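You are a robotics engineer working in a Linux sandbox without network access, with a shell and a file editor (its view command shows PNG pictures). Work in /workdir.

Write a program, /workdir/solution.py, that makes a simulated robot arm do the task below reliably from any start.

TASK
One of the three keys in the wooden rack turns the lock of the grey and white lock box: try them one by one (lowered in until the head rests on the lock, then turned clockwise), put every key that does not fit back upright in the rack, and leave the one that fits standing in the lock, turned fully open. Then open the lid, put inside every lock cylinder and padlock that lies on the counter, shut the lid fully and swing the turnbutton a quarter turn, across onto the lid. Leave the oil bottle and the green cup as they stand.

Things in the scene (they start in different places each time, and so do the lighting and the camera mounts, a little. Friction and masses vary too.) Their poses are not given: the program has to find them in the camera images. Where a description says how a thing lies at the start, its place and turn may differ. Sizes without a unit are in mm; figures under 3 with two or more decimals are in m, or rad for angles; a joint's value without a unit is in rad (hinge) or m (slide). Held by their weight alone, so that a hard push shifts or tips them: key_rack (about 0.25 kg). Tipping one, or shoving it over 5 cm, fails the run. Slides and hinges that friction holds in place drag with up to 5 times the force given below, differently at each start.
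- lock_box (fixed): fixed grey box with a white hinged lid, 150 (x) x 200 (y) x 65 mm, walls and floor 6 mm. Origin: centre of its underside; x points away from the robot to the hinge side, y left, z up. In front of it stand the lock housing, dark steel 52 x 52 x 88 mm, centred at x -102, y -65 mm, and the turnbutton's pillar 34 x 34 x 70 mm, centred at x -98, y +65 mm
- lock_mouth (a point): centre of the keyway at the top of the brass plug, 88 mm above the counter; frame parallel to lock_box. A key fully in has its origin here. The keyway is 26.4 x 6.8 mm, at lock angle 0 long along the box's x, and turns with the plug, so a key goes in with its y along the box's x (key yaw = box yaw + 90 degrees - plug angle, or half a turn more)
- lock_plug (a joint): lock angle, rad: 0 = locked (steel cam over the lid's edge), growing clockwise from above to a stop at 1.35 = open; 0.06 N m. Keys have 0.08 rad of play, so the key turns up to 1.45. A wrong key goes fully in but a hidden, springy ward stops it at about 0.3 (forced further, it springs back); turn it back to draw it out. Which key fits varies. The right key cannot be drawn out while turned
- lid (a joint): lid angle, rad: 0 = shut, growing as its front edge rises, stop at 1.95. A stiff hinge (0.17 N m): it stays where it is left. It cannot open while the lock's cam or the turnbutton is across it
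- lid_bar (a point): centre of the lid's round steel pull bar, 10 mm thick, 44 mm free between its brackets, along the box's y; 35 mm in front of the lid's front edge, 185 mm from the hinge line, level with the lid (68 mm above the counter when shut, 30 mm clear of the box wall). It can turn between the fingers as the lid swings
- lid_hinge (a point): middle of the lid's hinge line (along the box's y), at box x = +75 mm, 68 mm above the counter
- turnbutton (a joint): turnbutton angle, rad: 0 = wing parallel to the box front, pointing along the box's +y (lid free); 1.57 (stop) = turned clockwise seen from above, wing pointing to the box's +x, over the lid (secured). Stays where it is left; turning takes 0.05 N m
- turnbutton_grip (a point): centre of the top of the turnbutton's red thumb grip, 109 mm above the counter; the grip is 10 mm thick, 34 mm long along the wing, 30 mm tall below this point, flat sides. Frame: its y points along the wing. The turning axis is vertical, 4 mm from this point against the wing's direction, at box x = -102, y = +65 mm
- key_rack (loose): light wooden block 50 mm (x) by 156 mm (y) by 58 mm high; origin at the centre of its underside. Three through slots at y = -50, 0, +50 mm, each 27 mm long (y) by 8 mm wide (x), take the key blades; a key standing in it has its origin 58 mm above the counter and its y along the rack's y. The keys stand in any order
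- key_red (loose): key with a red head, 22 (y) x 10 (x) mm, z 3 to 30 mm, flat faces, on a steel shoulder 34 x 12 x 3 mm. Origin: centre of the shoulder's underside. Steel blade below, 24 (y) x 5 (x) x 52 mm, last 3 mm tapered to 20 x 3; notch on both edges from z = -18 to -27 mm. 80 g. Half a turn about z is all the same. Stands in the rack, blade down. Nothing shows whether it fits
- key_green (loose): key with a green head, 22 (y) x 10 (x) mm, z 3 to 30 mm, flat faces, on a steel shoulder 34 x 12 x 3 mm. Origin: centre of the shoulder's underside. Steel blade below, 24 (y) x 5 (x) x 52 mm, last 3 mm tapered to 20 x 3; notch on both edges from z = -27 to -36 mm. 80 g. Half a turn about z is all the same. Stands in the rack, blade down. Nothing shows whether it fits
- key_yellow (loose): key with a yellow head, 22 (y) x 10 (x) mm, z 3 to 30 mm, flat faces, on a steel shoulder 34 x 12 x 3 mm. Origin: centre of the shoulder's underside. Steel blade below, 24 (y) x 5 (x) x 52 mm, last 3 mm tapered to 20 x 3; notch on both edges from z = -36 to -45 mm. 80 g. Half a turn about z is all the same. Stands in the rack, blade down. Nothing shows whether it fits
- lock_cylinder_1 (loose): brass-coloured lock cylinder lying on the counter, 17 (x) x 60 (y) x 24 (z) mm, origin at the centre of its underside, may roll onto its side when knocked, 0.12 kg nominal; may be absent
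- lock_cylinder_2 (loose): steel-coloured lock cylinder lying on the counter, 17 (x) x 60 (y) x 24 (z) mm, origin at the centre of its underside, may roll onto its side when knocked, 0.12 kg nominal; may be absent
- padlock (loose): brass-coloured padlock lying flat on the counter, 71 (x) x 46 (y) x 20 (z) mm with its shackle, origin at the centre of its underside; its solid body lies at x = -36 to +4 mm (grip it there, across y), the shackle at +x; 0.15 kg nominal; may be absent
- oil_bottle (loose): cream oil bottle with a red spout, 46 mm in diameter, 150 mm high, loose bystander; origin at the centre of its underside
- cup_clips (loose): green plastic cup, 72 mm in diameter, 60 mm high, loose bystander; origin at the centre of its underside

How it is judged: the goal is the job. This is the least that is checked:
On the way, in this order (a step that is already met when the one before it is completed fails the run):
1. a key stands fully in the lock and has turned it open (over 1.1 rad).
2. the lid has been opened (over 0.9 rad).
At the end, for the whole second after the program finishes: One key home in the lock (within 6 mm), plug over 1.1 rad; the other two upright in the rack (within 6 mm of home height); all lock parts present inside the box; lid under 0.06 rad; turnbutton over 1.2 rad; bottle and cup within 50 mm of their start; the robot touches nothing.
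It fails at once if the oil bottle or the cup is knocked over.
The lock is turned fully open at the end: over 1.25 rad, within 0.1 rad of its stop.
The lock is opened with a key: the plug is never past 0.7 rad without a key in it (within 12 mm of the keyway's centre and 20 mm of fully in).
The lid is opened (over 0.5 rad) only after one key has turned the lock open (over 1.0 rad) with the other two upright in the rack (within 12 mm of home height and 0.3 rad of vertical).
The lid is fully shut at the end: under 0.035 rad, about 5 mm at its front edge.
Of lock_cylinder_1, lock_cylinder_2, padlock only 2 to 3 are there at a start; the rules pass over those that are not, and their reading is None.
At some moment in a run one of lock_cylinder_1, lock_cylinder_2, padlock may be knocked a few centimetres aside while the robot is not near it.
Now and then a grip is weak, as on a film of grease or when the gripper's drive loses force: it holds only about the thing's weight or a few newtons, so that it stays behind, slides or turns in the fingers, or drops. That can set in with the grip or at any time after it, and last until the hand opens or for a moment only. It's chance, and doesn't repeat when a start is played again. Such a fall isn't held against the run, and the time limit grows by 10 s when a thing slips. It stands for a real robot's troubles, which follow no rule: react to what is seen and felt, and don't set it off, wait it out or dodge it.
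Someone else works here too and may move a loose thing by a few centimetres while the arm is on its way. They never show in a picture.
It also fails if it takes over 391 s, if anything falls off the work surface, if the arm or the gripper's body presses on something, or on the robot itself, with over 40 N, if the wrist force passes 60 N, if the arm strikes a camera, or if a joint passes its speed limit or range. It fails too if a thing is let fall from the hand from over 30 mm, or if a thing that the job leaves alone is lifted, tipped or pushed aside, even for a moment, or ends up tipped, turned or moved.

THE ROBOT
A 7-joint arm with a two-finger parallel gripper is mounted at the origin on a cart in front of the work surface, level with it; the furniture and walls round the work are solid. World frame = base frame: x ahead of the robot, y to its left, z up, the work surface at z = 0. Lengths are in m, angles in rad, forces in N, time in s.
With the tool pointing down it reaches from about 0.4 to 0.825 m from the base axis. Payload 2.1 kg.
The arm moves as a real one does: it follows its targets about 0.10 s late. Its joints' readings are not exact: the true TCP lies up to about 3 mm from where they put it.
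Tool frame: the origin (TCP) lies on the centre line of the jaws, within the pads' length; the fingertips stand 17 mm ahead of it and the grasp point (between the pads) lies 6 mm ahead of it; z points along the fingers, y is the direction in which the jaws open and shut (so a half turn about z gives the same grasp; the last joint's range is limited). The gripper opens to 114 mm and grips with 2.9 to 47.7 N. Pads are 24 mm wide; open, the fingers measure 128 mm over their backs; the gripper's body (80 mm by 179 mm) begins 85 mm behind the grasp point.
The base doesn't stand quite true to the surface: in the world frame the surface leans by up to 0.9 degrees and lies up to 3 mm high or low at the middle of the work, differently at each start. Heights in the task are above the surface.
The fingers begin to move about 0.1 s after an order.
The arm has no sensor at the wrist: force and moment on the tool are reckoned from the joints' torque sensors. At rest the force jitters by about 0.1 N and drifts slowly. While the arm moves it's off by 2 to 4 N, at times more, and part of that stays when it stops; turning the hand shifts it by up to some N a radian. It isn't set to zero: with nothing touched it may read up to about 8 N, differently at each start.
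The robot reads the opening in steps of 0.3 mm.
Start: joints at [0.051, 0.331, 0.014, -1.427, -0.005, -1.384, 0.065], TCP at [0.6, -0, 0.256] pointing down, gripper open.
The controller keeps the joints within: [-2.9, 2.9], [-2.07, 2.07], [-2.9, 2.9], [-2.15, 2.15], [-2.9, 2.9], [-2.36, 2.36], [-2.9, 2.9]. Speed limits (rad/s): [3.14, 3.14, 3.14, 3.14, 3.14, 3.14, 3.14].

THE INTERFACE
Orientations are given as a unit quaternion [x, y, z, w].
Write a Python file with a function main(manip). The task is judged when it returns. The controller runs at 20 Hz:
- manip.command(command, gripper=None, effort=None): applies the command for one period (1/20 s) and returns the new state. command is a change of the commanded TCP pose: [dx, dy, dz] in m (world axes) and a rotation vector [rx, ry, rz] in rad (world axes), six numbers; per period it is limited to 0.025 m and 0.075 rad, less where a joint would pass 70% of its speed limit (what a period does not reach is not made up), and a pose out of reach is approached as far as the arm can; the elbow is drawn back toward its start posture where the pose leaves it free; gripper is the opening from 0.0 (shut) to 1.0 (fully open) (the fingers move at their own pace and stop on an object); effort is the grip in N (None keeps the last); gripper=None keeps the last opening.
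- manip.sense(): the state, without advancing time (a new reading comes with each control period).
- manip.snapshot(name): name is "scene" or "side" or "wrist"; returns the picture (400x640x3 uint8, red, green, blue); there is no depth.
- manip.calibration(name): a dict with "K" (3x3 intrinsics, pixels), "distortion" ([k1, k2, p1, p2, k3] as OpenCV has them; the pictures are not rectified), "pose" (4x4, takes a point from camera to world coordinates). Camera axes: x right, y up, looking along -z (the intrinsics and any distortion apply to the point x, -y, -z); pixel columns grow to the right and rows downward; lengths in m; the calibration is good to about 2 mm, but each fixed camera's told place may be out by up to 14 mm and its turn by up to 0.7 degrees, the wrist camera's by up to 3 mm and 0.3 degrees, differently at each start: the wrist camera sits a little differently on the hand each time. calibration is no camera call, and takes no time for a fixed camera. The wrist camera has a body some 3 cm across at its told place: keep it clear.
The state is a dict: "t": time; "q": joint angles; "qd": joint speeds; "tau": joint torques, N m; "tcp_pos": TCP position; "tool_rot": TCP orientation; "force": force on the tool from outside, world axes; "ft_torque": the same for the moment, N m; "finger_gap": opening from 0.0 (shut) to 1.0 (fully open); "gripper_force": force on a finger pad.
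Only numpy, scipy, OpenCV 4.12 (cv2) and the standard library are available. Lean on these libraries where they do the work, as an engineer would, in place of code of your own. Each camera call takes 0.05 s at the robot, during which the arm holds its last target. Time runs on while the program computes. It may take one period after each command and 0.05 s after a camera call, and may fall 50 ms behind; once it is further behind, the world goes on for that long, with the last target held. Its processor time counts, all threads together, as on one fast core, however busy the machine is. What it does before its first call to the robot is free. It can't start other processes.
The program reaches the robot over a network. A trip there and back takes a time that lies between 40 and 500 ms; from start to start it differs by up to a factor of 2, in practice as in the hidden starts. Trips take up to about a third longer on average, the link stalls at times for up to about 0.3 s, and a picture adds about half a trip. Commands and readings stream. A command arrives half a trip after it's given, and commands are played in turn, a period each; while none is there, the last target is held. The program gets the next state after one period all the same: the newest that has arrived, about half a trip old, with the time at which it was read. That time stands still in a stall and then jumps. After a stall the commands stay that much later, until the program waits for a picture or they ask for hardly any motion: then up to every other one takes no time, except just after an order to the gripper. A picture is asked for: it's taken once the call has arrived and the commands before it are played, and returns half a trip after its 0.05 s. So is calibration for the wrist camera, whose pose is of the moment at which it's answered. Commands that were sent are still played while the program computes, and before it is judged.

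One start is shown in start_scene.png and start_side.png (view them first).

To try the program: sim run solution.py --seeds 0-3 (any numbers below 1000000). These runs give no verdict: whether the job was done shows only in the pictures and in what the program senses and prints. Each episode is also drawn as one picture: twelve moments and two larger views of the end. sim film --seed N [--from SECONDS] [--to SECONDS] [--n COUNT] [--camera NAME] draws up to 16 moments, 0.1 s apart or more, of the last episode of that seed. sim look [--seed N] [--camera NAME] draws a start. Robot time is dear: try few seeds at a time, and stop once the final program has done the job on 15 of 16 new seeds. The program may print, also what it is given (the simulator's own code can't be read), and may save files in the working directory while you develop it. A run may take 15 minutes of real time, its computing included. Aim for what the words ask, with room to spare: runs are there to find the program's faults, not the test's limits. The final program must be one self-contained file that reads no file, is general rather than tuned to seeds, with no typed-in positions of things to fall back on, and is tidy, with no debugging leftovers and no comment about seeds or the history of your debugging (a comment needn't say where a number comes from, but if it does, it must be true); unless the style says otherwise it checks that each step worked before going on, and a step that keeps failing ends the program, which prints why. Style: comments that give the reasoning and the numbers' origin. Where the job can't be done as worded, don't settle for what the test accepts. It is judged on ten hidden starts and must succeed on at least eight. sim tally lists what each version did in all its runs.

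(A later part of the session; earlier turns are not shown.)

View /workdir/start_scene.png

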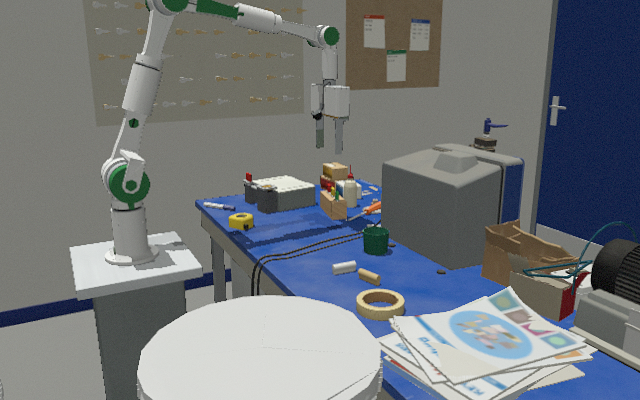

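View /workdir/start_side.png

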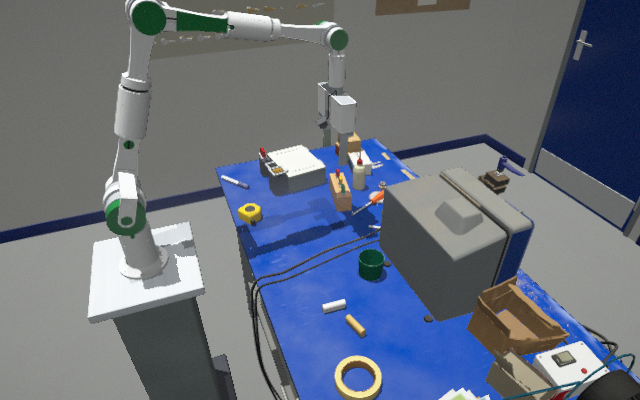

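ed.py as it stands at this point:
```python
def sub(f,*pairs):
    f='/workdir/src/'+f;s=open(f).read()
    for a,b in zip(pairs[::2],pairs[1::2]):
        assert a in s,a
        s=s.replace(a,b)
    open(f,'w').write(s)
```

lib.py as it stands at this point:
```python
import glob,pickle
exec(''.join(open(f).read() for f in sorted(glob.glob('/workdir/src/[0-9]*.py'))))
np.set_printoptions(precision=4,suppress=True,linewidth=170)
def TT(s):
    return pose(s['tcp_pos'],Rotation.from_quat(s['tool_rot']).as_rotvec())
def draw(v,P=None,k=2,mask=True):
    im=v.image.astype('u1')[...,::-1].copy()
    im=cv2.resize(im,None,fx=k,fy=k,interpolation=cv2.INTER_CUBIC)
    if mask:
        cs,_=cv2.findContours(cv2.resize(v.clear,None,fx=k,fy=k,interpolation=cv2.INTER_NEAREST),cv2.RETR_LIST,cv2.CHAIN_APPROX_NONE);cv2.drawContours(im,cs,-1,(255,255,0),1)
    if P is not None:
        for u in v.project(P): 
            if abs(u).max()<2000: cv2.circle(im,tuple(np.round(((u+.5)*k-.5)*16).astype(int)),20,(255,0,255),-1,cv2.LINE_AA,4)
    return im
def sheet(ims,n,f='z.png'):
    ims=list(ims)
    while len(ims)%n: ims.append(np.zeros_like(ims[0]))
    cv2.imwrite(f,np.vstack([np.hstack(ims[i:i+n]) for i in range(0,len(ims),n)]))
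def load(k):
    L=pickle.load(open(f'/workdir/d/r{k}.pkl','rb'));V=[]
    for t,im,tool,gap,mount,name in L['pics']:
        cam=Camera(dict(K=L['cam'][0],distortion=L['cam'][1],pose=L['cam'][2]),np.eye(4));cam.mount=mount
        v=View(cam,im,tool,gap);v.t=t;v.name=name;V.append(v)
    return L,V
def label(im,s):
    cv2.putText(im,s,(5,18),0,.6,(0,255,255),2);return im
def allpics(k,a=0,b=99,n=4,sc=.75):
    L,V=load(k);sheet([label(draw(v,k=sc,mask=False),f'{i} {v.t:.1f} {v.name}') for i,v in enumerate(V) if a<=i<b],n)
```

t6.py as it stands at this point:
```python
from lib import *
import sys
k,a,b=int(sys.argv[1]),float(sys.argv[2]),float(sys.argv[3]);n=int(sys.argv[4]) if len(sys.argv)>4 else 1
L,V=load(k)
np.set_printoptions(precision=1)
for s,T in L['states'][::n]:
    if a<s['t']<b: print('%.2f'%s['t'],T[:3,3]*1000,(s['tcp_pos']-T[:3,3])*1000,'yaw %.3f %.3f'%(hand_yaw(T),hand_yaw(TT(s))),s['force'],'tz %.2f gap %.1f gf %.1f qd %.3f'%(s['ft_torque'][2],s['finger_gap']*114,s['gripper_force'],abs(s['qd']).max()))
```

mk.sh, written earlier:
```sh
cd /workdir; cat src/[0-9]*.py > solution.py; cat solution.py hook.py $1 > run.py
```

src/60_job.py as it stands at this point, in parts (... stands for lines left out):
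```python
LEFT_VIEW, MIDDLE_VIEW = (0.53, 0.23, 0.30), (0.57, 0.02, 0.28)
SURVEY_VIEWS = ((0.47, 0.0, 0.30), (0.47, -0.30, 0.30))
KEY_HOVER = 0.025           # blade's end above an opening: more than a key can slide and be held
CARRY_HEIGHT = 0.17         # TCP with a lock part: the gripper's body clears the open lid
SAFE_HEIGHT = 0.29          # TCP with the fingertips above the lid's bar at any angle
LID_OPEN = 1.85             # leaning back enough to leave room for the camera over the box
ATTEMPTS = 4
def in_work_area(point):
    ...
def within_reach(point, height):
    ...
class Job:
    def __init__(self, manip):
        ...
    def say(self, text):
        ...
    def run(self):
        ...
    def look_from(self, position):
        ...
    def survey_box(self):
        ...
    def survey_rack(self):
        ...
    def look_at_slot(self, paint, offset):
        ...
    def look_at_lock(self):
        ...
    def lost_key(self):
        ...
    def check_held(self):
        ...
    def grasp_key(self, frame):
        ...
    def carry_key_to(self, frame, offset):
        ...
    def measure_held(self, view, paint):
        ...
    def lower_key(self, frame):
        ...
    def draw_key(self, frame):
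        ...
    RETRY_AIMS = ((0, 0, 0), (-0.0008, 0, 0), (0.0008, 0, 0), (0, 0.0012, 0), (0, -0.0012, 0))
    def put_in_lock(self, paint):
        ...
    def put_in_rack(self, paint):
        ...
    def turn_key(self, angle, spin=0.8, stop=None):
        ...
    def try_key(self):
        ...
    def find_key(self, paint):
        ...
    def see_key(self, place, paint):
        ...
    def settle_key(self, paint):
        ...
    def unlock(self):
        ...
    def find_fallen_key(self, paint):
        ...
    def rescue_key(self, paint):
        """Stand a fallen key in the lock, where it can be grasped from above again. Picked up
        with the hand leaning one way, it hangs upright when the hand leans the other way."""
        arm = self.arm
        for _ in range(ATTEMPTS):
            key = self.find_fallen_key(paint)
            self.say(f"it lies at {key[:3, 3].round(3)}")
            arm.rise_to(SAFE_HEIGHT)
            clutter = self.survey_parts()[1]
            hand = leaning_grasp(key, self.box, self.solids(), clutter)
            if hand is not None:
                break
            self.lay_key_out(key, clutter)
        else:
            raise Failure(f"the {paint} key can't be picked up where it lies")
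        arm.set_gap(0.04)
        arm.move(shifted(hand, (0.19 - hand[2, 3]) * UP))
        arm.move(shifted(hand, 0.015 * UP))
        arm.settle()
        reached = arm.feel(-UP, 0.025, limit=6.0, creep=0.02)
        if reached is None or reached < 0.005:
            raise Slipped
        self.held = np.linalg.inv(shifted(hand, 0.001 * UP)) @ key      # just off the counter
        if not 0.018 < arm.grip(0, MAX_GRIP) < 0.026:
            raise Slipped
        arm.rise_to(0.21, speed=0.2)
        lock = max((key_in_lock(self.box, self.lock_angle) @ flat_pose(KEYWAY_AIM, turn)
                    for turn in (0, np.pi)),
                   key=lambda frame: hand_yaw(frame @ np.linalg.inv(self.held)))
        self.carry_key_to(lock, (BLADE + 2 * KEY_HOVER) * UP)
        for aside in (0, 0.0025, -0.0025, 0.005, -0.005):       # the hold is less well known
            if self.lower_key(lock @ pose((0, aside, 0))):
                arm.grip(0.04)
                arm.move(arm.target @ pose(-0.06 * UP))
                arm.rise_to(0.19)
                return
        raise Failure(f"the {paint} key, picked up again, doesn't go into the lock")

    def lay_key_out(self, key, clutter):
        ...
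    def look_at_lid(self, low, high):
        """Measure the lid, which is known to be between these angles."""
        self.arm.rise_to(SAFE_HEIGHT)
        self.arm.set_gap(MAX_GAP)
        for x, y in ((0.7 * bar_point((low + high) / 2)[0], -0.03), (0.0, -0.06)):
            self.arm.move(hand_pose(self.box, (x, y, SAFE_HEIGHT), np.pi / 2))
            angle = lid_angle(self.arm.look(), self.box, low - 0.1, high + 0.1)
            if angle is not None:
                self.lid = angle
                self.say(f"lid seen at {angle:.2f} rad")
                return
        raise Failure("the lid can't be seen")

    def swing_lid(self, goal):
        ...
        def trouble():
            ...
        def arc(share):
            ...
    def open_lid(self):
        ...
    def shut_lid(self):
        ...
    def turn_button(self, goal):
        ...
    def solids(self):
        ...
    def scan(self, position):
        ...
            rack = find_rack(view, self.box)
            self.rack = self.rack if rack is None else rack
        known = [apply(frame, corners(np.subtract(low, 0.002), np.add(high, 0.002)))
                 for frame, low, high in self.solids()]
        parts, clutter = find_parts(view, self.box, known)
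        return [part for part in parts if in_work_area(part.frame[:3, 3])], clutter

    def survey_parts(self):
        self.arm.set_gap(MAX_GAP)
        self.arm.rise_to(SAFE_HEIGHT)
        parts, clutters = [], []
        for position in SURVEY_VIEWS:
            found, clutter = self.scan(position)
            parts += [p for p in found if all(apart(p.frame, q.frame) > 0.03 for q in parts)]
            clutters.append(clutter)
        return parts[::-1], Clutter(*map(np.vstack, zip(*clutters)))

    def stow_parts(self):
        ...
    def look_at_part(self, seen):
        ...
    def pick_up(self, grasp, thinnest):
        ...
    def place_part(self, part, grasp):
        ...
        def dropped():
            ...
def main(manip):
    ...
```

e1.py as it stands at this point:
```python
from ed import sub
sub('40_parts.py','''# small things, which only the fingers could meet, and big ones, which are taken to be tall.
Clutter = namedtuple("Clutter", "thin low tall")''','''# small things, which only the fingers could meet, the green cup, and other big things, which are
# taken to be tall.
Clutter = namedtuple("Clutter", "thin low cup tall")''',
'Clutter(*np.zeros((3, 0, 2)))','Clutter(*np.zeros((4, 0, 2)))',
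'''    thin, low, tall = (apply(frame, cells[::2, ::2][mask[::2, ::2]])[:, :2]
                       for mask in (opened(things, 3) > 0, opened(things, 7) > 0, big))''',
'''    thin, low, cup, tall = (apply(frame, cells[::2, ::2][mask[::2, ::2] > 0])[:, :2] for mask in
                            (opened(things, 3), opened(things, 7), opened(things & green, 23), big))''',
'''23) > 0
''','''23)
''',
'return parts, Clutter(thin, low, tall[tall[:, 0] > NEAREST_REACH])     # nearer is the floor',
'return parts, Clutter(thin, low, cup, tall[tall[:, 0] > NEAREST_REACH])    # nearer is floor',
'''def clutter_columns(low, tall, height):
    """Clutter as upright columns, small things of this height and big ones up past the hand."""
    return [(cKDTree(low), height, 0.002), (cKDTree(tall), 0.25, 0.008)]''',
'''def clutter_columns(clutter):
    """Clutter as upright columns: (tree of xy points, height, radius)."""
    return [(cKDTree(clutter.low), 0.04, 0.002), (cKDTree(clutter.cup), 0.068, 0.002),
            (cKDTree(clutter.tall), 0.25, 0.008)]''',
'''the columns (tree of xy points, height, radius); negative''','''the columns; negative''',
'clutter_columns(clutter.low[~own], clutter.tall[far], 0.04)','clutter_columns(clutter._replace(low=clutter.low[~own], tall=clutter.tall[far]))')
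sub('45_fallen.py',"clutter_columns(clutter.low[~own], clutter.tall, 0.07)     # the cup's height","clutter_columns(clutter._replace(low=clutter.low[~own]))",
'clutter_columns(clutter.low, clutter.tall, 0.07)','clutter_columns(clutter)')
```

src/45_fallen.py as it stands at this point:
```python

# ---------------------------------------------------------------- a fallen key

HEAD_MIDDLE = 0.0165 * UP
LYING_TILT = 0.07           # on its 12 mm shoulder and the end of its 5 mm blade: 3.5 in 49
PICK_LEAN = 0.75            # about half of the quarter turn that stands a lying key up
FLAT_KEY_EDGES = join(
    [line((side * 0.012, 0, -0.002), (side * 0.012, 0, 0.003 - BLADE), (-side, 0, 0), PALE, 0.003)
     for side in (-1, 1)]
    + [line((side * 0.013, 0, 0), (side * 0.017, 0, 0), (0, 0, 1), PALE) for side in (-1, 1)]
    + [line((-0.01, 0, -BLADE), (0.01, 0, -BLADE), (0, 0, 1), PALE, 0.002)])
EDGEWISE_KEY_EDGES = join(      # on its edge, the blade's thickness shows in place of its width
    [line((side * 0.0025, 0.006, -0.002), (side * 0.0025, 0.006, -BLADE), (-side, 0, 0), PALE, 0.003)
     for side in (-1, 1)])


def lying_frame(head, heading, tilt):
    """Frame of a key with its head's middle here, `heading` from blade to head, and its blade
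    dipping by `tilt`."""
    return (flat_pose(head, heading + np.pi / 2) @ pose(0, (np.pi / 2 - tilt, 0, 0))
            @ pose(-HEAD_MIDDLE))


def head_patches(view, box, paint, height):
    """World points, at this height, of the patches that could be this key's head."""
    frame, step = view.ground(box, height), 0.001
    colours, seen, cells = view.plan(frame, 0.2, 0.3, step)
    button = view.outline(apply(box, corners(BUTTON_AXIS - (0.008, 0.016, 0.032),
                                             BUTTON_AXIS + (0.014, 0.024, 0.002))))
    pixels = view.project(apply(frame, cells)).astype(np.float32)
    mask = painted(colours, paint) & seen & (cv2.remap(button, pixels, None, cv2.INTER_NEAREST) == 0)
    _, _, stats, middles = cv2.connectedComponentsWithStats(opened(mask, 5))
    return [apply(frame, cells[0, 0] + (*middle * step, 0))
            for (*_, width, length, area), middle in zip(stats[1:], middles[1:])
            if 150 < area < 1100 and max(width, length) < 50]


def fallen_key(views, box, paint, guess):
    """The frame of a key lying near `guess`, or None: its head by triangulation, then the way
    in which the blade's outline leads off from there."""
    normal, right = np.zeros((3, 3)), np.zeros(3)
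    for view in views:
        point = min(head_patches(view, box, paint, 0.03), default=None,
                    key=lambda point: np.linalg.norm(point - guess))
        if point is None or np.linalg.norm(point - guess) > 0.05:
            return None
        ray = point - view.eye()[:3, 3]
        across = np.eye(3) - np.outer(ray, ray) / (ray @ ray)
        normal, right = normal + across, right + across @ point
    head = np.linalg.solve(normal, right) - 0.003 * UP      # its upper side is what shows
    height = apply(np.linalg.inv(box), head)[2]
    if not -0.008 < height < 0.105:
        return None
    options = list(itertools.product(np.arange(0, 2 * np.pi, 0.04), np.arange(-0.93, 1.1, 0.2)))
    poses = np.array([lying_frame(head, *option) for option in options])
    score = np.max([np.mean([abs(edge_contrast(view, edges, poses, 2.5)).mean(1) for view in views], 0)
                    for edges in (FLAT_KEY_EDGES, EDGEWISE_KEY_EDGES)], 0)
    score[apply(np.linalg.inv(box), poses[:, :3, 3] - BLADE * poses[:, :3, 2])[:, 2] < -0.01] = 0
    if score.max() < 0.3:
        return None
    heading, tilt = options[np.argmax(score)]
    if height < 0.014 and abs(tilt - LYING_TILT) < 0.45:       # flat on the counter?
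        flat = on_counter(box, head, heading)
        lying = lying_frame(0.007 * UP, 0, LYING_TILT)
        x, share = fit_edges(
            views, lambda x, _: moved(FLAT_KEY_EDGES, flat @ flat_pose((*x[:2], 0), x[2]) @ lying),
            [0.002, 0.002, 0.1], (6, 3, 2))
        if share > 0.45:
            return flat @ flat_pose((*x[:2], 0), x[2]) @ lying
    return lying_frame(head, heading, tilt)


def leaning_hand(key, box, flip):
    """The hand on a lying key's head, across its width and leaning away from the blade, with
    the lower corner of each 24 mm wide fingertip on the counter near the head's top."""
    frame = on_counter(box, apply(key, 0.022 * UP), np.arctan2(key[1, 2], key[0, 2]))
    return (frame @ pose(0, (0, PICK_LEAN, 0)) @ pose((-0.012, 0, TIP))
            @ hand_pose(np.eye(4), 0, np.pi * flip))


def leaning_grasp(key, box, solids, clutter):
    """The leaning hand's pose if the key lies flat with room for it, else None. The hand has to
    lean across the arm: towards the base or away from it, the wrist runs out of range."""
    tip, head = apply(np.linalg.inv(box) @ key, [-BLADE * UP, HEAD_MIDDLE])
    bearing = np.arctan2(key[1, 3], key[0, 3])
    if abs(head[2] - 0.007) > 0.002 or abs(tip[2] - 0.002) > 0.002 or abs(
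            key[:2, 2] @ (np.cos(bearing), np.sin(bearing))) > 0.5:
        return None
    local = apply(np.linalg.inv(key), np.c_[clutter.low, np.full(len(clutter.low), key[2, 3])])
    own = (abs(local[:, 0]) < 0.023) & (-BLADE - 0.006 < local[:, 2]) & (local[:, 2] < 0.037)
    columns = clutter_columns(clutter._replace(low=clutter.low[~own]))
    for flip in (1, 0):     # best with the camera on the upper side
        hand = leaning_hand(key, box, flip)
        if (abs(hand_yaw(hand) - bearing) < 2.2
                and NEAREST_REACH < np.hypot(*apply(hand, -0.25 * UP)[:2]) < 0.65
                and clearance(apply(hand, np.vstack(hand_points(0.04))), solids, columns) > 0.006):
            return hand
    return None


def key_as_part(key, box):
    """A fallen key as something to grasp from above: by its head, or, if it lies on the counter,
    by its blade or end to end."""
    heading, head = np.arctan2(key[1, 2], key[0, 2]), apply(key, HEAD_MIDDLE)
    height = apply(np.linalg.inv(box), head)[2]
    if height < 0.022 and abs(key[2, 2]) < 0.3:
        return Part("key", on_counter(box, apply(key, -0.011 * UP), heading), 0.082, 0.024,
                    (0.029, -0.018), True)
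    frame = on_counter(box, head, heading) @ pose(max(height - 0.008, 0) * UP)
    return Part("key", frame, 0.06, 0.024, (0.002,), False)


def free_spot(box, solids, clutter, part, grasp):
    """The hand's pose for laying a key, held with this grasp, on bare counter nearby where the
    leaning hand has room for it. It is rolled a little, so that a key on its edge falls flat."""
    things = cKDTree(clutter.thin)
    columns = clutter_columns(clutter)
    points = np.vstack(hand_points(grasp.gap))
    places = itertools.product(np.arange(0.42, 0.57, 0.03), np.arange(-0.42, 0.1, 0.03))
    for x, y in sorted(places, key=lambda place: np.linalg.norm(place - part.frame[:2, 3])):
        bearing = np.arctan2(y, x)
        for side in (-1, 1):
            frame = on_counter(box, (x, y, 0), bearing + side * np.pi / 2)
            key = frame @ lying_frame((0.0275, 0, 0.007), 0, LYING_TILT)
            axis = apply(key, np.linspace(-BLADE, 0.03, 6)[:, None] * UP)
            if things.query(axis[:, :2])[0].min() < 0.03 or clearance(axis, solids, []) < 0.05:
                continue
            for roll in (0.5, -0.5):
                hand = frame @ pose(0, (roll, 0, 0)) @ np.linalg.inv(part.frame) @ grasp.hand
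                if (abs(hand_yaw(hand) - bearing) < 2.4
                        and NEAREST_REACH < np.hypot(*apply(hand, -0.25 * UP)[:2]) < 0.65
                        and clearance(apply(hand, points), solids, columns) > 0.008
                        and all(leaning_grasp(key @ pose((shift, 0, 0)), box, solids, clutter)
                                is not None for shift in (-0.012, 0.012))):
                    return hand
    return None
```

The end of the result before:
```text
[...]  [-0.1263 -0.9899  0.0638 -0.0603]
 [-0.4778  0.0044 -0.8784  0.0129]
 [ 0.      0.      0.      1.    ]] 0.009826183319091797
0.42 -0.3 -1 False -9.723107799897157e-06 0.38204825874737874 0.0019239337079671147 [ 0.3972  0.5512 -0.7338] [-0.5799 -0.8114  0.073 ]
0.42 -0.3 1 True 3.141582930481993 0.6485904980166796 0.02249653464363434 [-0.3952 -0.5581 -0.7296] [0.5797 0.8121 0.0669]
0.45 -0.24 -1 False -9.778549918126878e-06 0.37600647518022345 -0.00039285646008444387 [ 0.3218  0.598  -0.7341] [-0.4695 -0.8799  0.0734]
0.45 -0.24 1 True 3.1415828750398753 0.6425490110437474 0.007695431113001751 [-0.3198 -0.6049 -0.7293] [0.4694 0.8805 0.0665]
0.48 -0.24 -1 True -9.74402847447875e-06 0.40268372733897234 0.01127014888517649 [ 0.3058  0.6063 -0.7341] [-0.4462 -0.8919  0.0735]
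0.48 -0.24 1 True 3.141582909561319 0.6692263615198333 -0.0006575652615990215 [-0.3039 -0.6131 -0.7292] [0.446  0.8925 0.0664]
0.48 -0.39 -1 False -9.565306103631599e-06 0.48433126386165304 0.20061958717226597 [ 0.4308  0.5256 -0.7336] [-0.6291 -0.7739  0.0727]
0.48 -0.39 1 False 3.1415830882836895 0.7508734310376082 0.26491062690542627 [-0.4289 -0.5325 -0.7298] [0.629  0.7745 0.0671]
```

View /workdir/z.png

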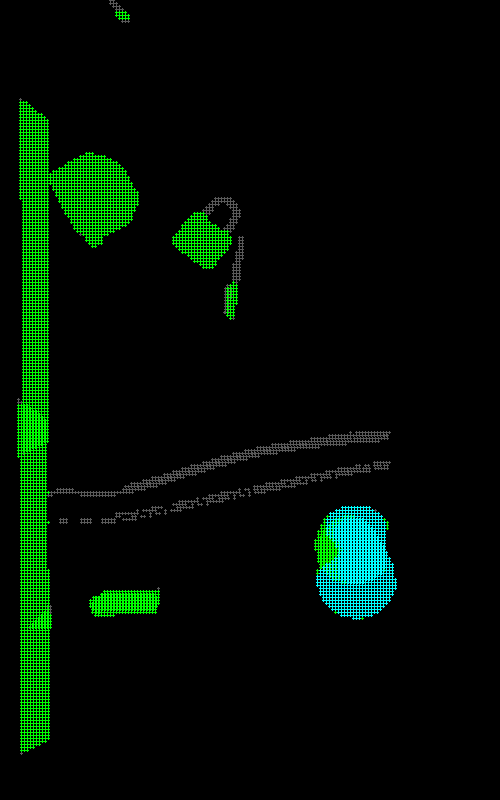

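```bash
cd /workdir && cat > e1.py <<'EOF'
from ed import sub
sub('60_job.py','''            arm.rise_to(SAFE_HEIGHT)
            clutter = self.survey_parts()[1]
''','''            clutter = self.survey_parts((MIDDLE_VIEW, *SURVEY_VIEWS))[1]
''','def survey_parts(self):','def survey_parts(self, positions=SURVEY_VIEWS):','for position in SURVEY_VIEWS:\n            found','for position in positions:\n            found')
sub('45_fallen.py','np.arange(0.42, 0.57, 0.03)','np.arange(0.42, 0.55, 0.03)')
EOF
python3 e1.py; echo 'DELAY=(52,72)' > e.py; cat exp3.py >> e.py; sh mk.sh e.py; sim run run.py --seeds 11,13,14
```

```text
seed 11: ran (151.77 s, 2.14 s of it while the program computed)
  peaks (forces smoothed over 0.04 s; joint_speed as a share of its limit): {'wrist_N': 29.42, 'joint_speed': 0.48}; upsets: ['padlock knocked at 25.7 s']
  printed:
    [ 13.6 s] box at [ 0.586  0.267 -0.006], yaw -0.18
    [ 16.9 s] rack at [ 0.526  0.021 -0.004], yaw -0.19
    INJECT 26.0417 [0.4986 0.1603 0.1849]
    [ 27.7 s] the yellow key has slipped
    [ 42.7 s] it lies at [0.493 0.271 0.066]
            feel pick_up 62.9 dist 101.0 77.6
    [ 72.0 s] it lies at [0.493 0.271 0.066]
            feel pick_up 91.8 dist 101.0 76.9
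    [100.6 s] it lies at [0.493 0.273 0.068]
            feel pick_up 120.0 dist 101.0 77.0
    [128.7 s] it lies at [0.493 0.273 0.069]
            feel pick_up 148.6 dist 101.0 77.2
    [150.1 s] giving up: the yellow key can't be picked up where it lies
    log 22
seed 13: ran (128.23 s, 0.99 s of it while the program computed)
  peaks (forces smoothed over 0.04 s; joint_speed as a share of its limit): {'wrist_N': 21.53, 'joint_speed': 0.66}; upsets: ['lock_cylinder_1 was moved 32 mm at 43.0 s', 'lock_cylinder_1 knocked at 53.4 s']
  printed:
    [ 13.5 s] box at [0.54  0.292 0.002], yaw -0.09
    [ 17.6 s] rack at [0.661 0.043 0.001], yaw 0.09
    INJECT 27.525 [0.5929 0.131  0.1929]
    [ 28.5 s] the green key has slipped
    [ 52.5 s] it lies at [0.48  0.159 0.008]
            feel pick_up 70.9 dist 40.0 32.7
            feel lay_key_out 80.2 dist 35.0 21.6
    [ 90.5 s] it lies at [0.479 0.05  0.007]
            feel rescue_key 106.7 dist 25.0 15.6
            feel lower_key 114.0 dist 67.0 10.5
    [114.0 s] the key stopped short
            feel lower_key 117.4 dist 67.0 10.0
    [117.4 s] the key stopped short
            feel lower_key 120.5 dist 67.0 10.6
    [120.5 s] the key stopped short
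            feel lower_key 123.3 dist 67.0 7.3
    [123.3 s] the key stopped short
            feel lower_key 126.2 dist 67.0 7.7
    [126.2 s] the key stopped short
    [126.7 s] giving up: the green key, picked up again, doesn't go into the lock
    log 21
seed 14: ran (76.17 s, 0.53 s of it while the program computed)
  peaks (forces smoothed over 0.04 s; joint_speed as a share of its limit): {'wrist_N': 2.01, 'joint_speed': 0.45}; upsets: ['padlock knocked at 52.5 s']
  printed:
    [ 12.7 s] box at [ 0.579  0.235 -0.002], yaw 0.15
    [ 15.6 s] rack at [0.553 0.021 0.   ], yaw 0.15
    INJECT 25.15 [0.5283 0.0999 0.1894]
    [ 26.0 s] the yellow key has slipped
    [ 74.7 s] giving up: the yellow key has fallen and can't be found
    log 20
seed 11 drawn, picture: /workdir/pics/film_27_11.png
seed 13 drawn, picture: /workdir/pics/film_27_13.png
seed 14 drawn, picture: /workdir/pics/film_27_14.png
3 run
```

```bash
cd /workdir && python3 -c "
from lib import *
allpics(20,5,30,n=4,sc=.7)
import os;os.rename('z.png','z1.png')
allpics(22,5,13,n=4,sc=.7)
os.rename('z.png','z2.png')
"; sim film --seed 13 --from 104 --to 116 --n 12 --camera side
```

View /workdir/z1.png

View /workdir/z2.png

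```text
picture: /workdir/pics/part_1_13.png
```

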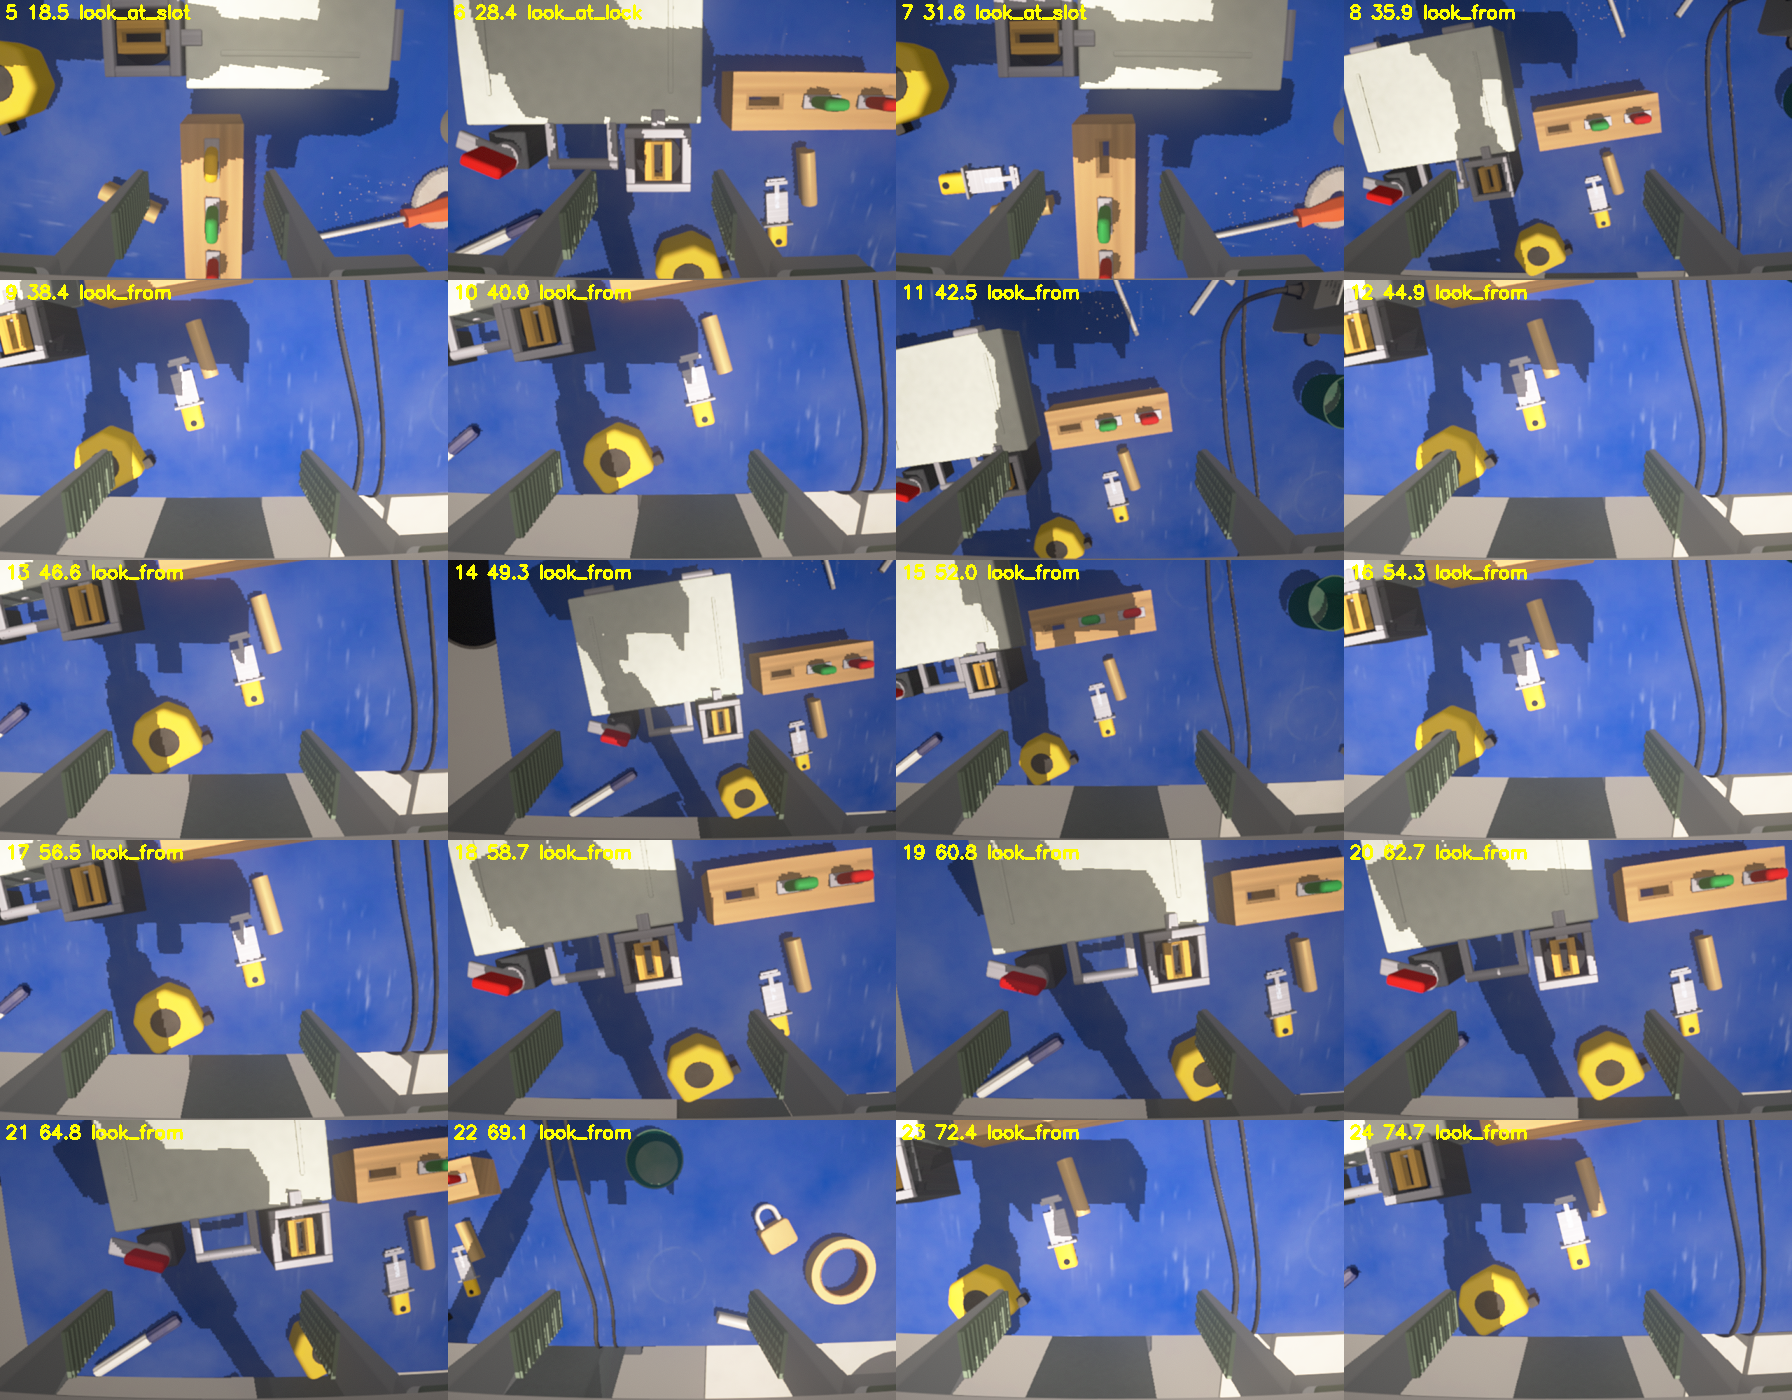

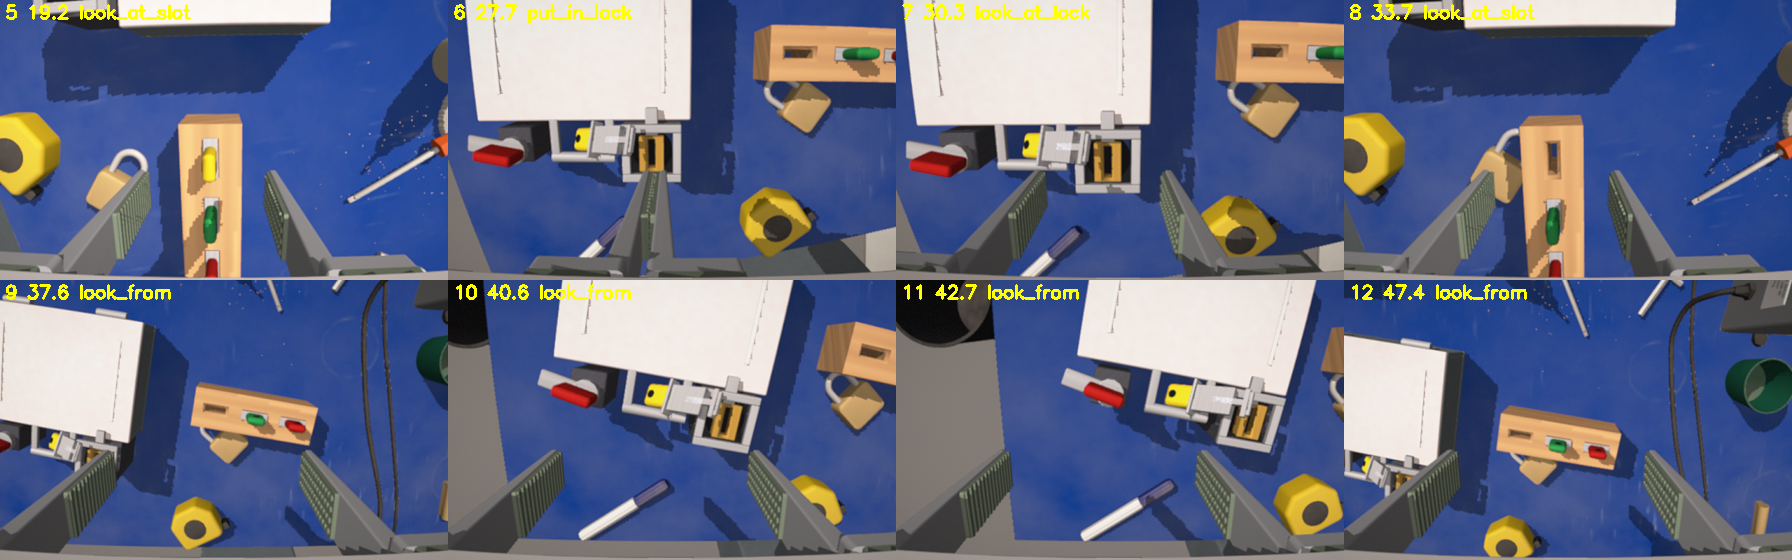

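View /workdir/pics/part_1_13.png

```bash
cd /workdir && cat > t22.py <<'EOF'
from lib import *
L,V=load(20)
for v in V[1:4]: v.camera=V[0].camera
b=find_box(V[0]);b,_=calibrate_on_box(V[:4],b)
for i in (8,9,10,11,12,13): print(i,head_patches(V[i],b,'yellow',.03))
g=head_patches(V[8],b,'yellow',.03)[0]
src=open('src/45_fallen.py').read().replace("    if not -0.008 < height","    print(head,height)\n    if not -0.008 < height").replace("    if score.max() < 0.3","    print(score.max(),options[np.argmax(score)])\n    if score.max() < 0.3")
exec(src)
print(fallen_key(V[9:11],b,'yellow',g))
print(b)
EOF
python3 t22.py; python3 t6.py 21 104 116 6
```

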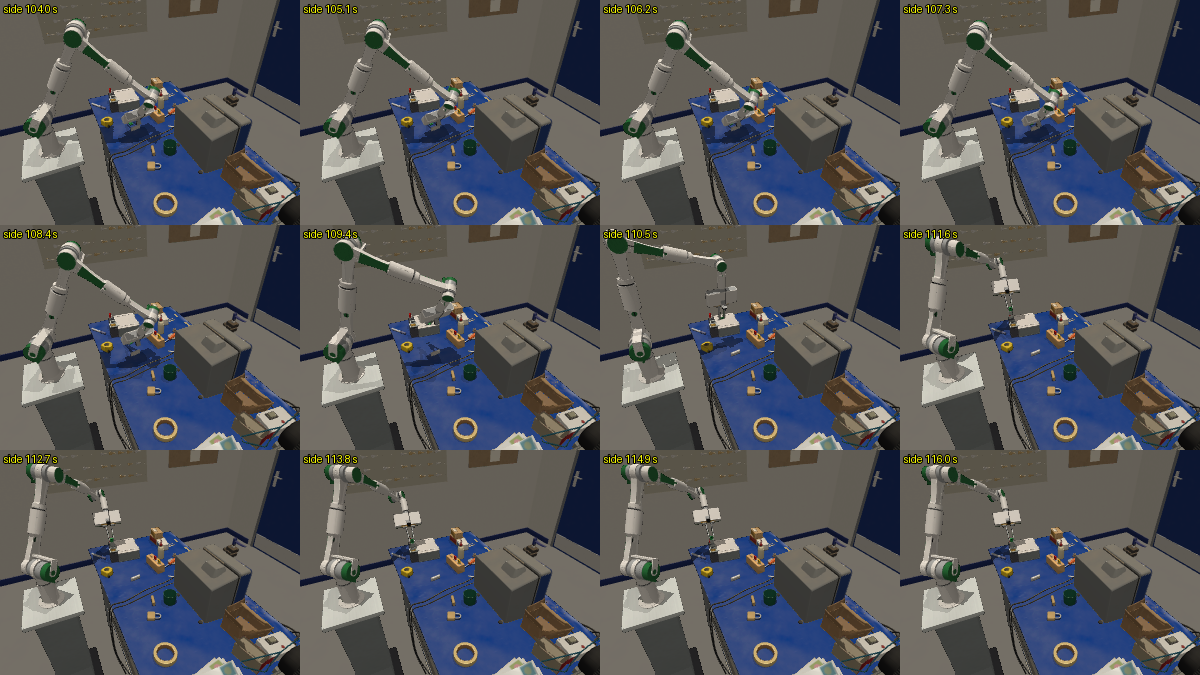

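```text
8 [array([0.4067, 0.0096, 0.0291])]
9 []
10 []
11 [array([0.4081, 0.0064, 0.0292])]
12 []
13 []
None
[[ 0.9887 -0.1502 -0.0037  0.5794]
 [ 0.1502  0.9886  0.0072  0.2349]
 [ 0.0026 -0.0077  1.     -0.0019]
 [ 0.      0.      0.      1.    ]]
104.23 [483.1  25.5  33.2] [-0.1 -0.1  3.5] yaw 1.725 1.725 [ 4.9 -1.4 -1.1] tz 0.50 gap 39.9 gf 0.0 qd 0.009
104.51 [483.1  25.5  30.5] [ 0.2 -0.2  3.4] yaw 1.725 1.725 [ 4.1 -1.7 -1.9] tz 0.40 gap 39.9 gf 0.0 qd 0.028
104.83 [483.1  25.5  28.7] [-0.  -0.2  1.8] yaw 1.725 1.725 [ 4.3 -1.9 -1.7] tz 0.43 gap 39.9 gf 0.0 qd 0.011
105.13 [483.1  25.5  26.9] [-0.  -0.2  1.8] yaw 1.725 1.725 [ 5.4 -2.4 -1.4] tz 0.55 gap 39.9 gf 0.0 qd 0.013
105.39 [483.1  25.5  25.1] [-0.  -0.2  2. ] yaw 1.725 1.725 [ 5.3 -0.7 -1.5] tz 0.54 gap 39.9 gf 0.0 qd 0.012
105.71 [483.1  25.5  23.3] [-0.  -0.2  1.9] yaw 1.725 1.725 [ 3.7 -1.7 -0.3] tz 0.37 gap 39.9 gf 0.0 qd 0.011
106.01 [483.1  25.5  21.5] [-0.  -0.2  1.9] yaw 1.725 1.725 [ 3.7 -1.9 -1.2] tz 0.36 gap 39.9 gf 0.0 qd 0.010
106.32 [483.1  25.5  19.7] [-0.  -0.1  2. ] yaw 1.725 1.725 [ 3.1 -2.6 -0.2] tz 0.30 gap 39.9 gf 0.4 qd 0.007
106.60 [483.1  25.5  17.9] [-0.  -0.2  3.3] yaw 1.725 1.724 [ 4.4 -2.6  5.9] tz 0.48 gap 39.9 gf 2.5 qd 0.022
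106.93 [483.1  25.5  22.1] [-0.  -0.1 -1.1] yaw 1.725 1.722 [ 3.8 -5.2  9.2] tz 0.43 gap 39.9 gf 4.4 qd 0.004
107.21 [483.1  25.5  22.1] [ 1.6  0.6 -0.8] yaw 1.725 1.718 [ 3.5 -2.6  1.7] tz 0.10 gap 28.4 gf 1.9 qd 0.018
107.53 [483.1  25.5  22.2] [ 0.7  0.8 -0.7] yaw 1.725 1.726 [ 5.3 -2.6 -0.7] tz 0.08 gap 21.5 gf 47.5 qd 0.032
107.83 [483.1  25.5  32.2] [ -0.9   0.7 -10.6] yaw 1.725 1.730 [ 5.2 -2.6 -1.8] tz 0.28 gap 21.5 gf 46.8 qd 0.013
108.12 [483.1  25.5  69.6] [ -2.9  -2.4 -38.3] yaw 1.725 1.721 [ 4.9 -1.2 -4.3] tz 0.50 gap 21.5 gf 46.8 qd 0.148
108.39 [483.1  25.5 125.8] [ -1.1  -1.1 -61.1] yaw 1.725 1.722 [ 3.5 -1.3 -4.1] tz 0.35 gap 21.5 gf 46.8 qd 0.265
108.72 [483.1  25.5 178. ] [ -0.3  -0.1 -51.1] yaw 1.725 1.723 [ 3.7 -3.3 -5.8] tz 0.36 gap 21.5 gf 46.8 qd 0.332
109.00 [483.1  25.5 206. ] [ -0.4   0.5 -31. ] yaw 1.725 1.725 [ 3.4 -3.1 -4.6] tz 0.31 gap 21.5 gf 46.8 qd 0.256
109.31 [483.1  25.5 210. ] [-0.2 -0.1 -5. ] yaw 1.725 1.725 [ 4.3 -0.3 -5.1] tz 0.45 gap 21.5 gf 46.8 qd 0.088
109.58 [481.5  32.5 210.3] [ 1.3 -7.2 -0.5] yaw 1.718 1.725 [ 3.4 -1.4 -4.2] tz 0.35 gap 21.5 gf 46.8 qd 0.016
109.93 [475.4  60.8 211.3] [  7.2 -29.   -0.3] yaw 1.687 1.713 [ 3.3 -4.4 -3.3] tz 0.34 gap 21.5 gf 46.8 qd 0.318
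110.22 [464.7 109.5 213.2] [ 11.3 -51.2  -1. ] yaw 1.634 1.681 [ 4.  -3.  -1.9] tz 0.50 gap 21.5 gf 46.8 qd 0.968
110.51 [452.3 166.2 215.3] [ 12.5 -60.3  -0.7] yaw 1.573 1.630 [ 3.1 -2.3  0.1] tz 0.43 gap 21.5 gf 46.8 qd 1.826
110.79 [441.7 214.9 217.2] [  6.2 -48.9  -1.7] yaw 1.519 1.589 [0.8 0.8 0.5] tz 0.14 gap 21.5 gf 46.8 qd 1.712
111.12 [435.5 243.2 218.2] [  0.5 -23.6  -1.3] yaw 1.489 1.521 [2.6 2.2 1.7] tz 0.31 gap 21.5 gf 46.8 qd 0.830
111.42 [434.  250.2 218.5] [-4.6 -1.5 -1.1] yaw 1.481 1.494 [2.4 4.9 1.9] tz 0.24 gap 21.5 gf 46.8 qd 0.340
111.72 [433.9 250.3 200.2] [-1.7  1.3 18.3] yaw 1.481 1.482 [3.1 7.  2.5] tz 0.27 gap 21.5 gf 46.8 qd 0.182
112.03 [433.6 250.4 174.5] [ 1.1  0.9 24.8] yaw 1.481 1.480 [1.5 6.3 2.2] tz 0.12 gap 21.5 gf 46.8 qd 0.264
112.33 [433.6 250.4 174.5] [-0.  -0.1  0.1] yaw 1.481 1.480 [4.5 6.4 1.8] tz 0.43 gap 21.5 gf 46.8 qd 0.132
112.62 [433.6 250.4 174.5] [-0.8 -1.  -0.5] yaw 1.481 1.481 [4.8 5.2 1.3] tz 0.47 gap 21.5 gf 46.8 qd 0.117
112.93 [433.6 250.4 170.8] [-0.2 -0.3  3.7] yaw 1.481 1.481 [3.8 5.4 1.4] tz 0.35 gap 21.5 gf 46.8 qd 0.104
113.21 [433.6 250.5 166.3] [-0.1 -0.2  4.6] yaw 1.481 1.481 [4.2 4.7 1.4] tz 0.41 gap 21.5 gf 46.8 qd 0.093
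113.49 [433.5 250.5 161.8] [-0.  -0.2  5. ] yaw 1.481 1.481 [3.2 4.9 3.9] tz 0.32 gap 21.5 gf 46.8 qd 0.085
113.83 [433.5 250.5 157.3] [ 0.4 -0.6  6.3] yaw 1.481 1.486 [1.9 7.7 9.6] tz 0.11 gap 21.5 gf 46.9 qd 0.075
114.12 [433.6 250.5 167. ] [ 0.3 -2.1 -3.8] yaw 1.481 1.485 [ 2.5  9.1 13.6] tz 0.12 gap 21.5 gf 47.0 qd 0.065
114.42 [433.8 250.3 193.2] [  0.1  -0.2 -28.8] yaw 1.481 1.479 [ 3.8  6.  -0.7] tz 0.36 gap 21.5 gf 46.8 qd 0.171
114.73 [433.9 252.5 177.3] [-0.2 -1.5 15. ] yaw 1.481 1.481 [ 4.2  6.8 -1.1] tz 0.39 gap 21.5 gf 46.8 qd 0.058
115.01 [433.9 252.9 174.5] [0.7 0.8 6.7] yaw 1.481 1.481 [1.9 6.  2.4] tz 0.15 gap 21.5 gf 46.8 qd 0.114
115.30 [433.9 252.9 174.5] [0.2 0.1 0.6] yaw 1.481 1.480 [2.4 6.3 2.2] tz 0.19 gap 21.5 gf 46.8 qd 0.042
115.62 [433.9 252.9 174.5] [-0.4 -0.6 -0.2] yaw 1.481 1.480 [3.3 5.6 3. ] tz 0.31 gap 21.5 gf 46.8 qd 0.037
115.92 [433.9 252.9 174.5] [-0.7 -0.9 -0.5] yaw 1.481 1.481 [3.1 5.5 1.7] tz 0.29 gap 21.5 gf 46.8 qd 0.033
```

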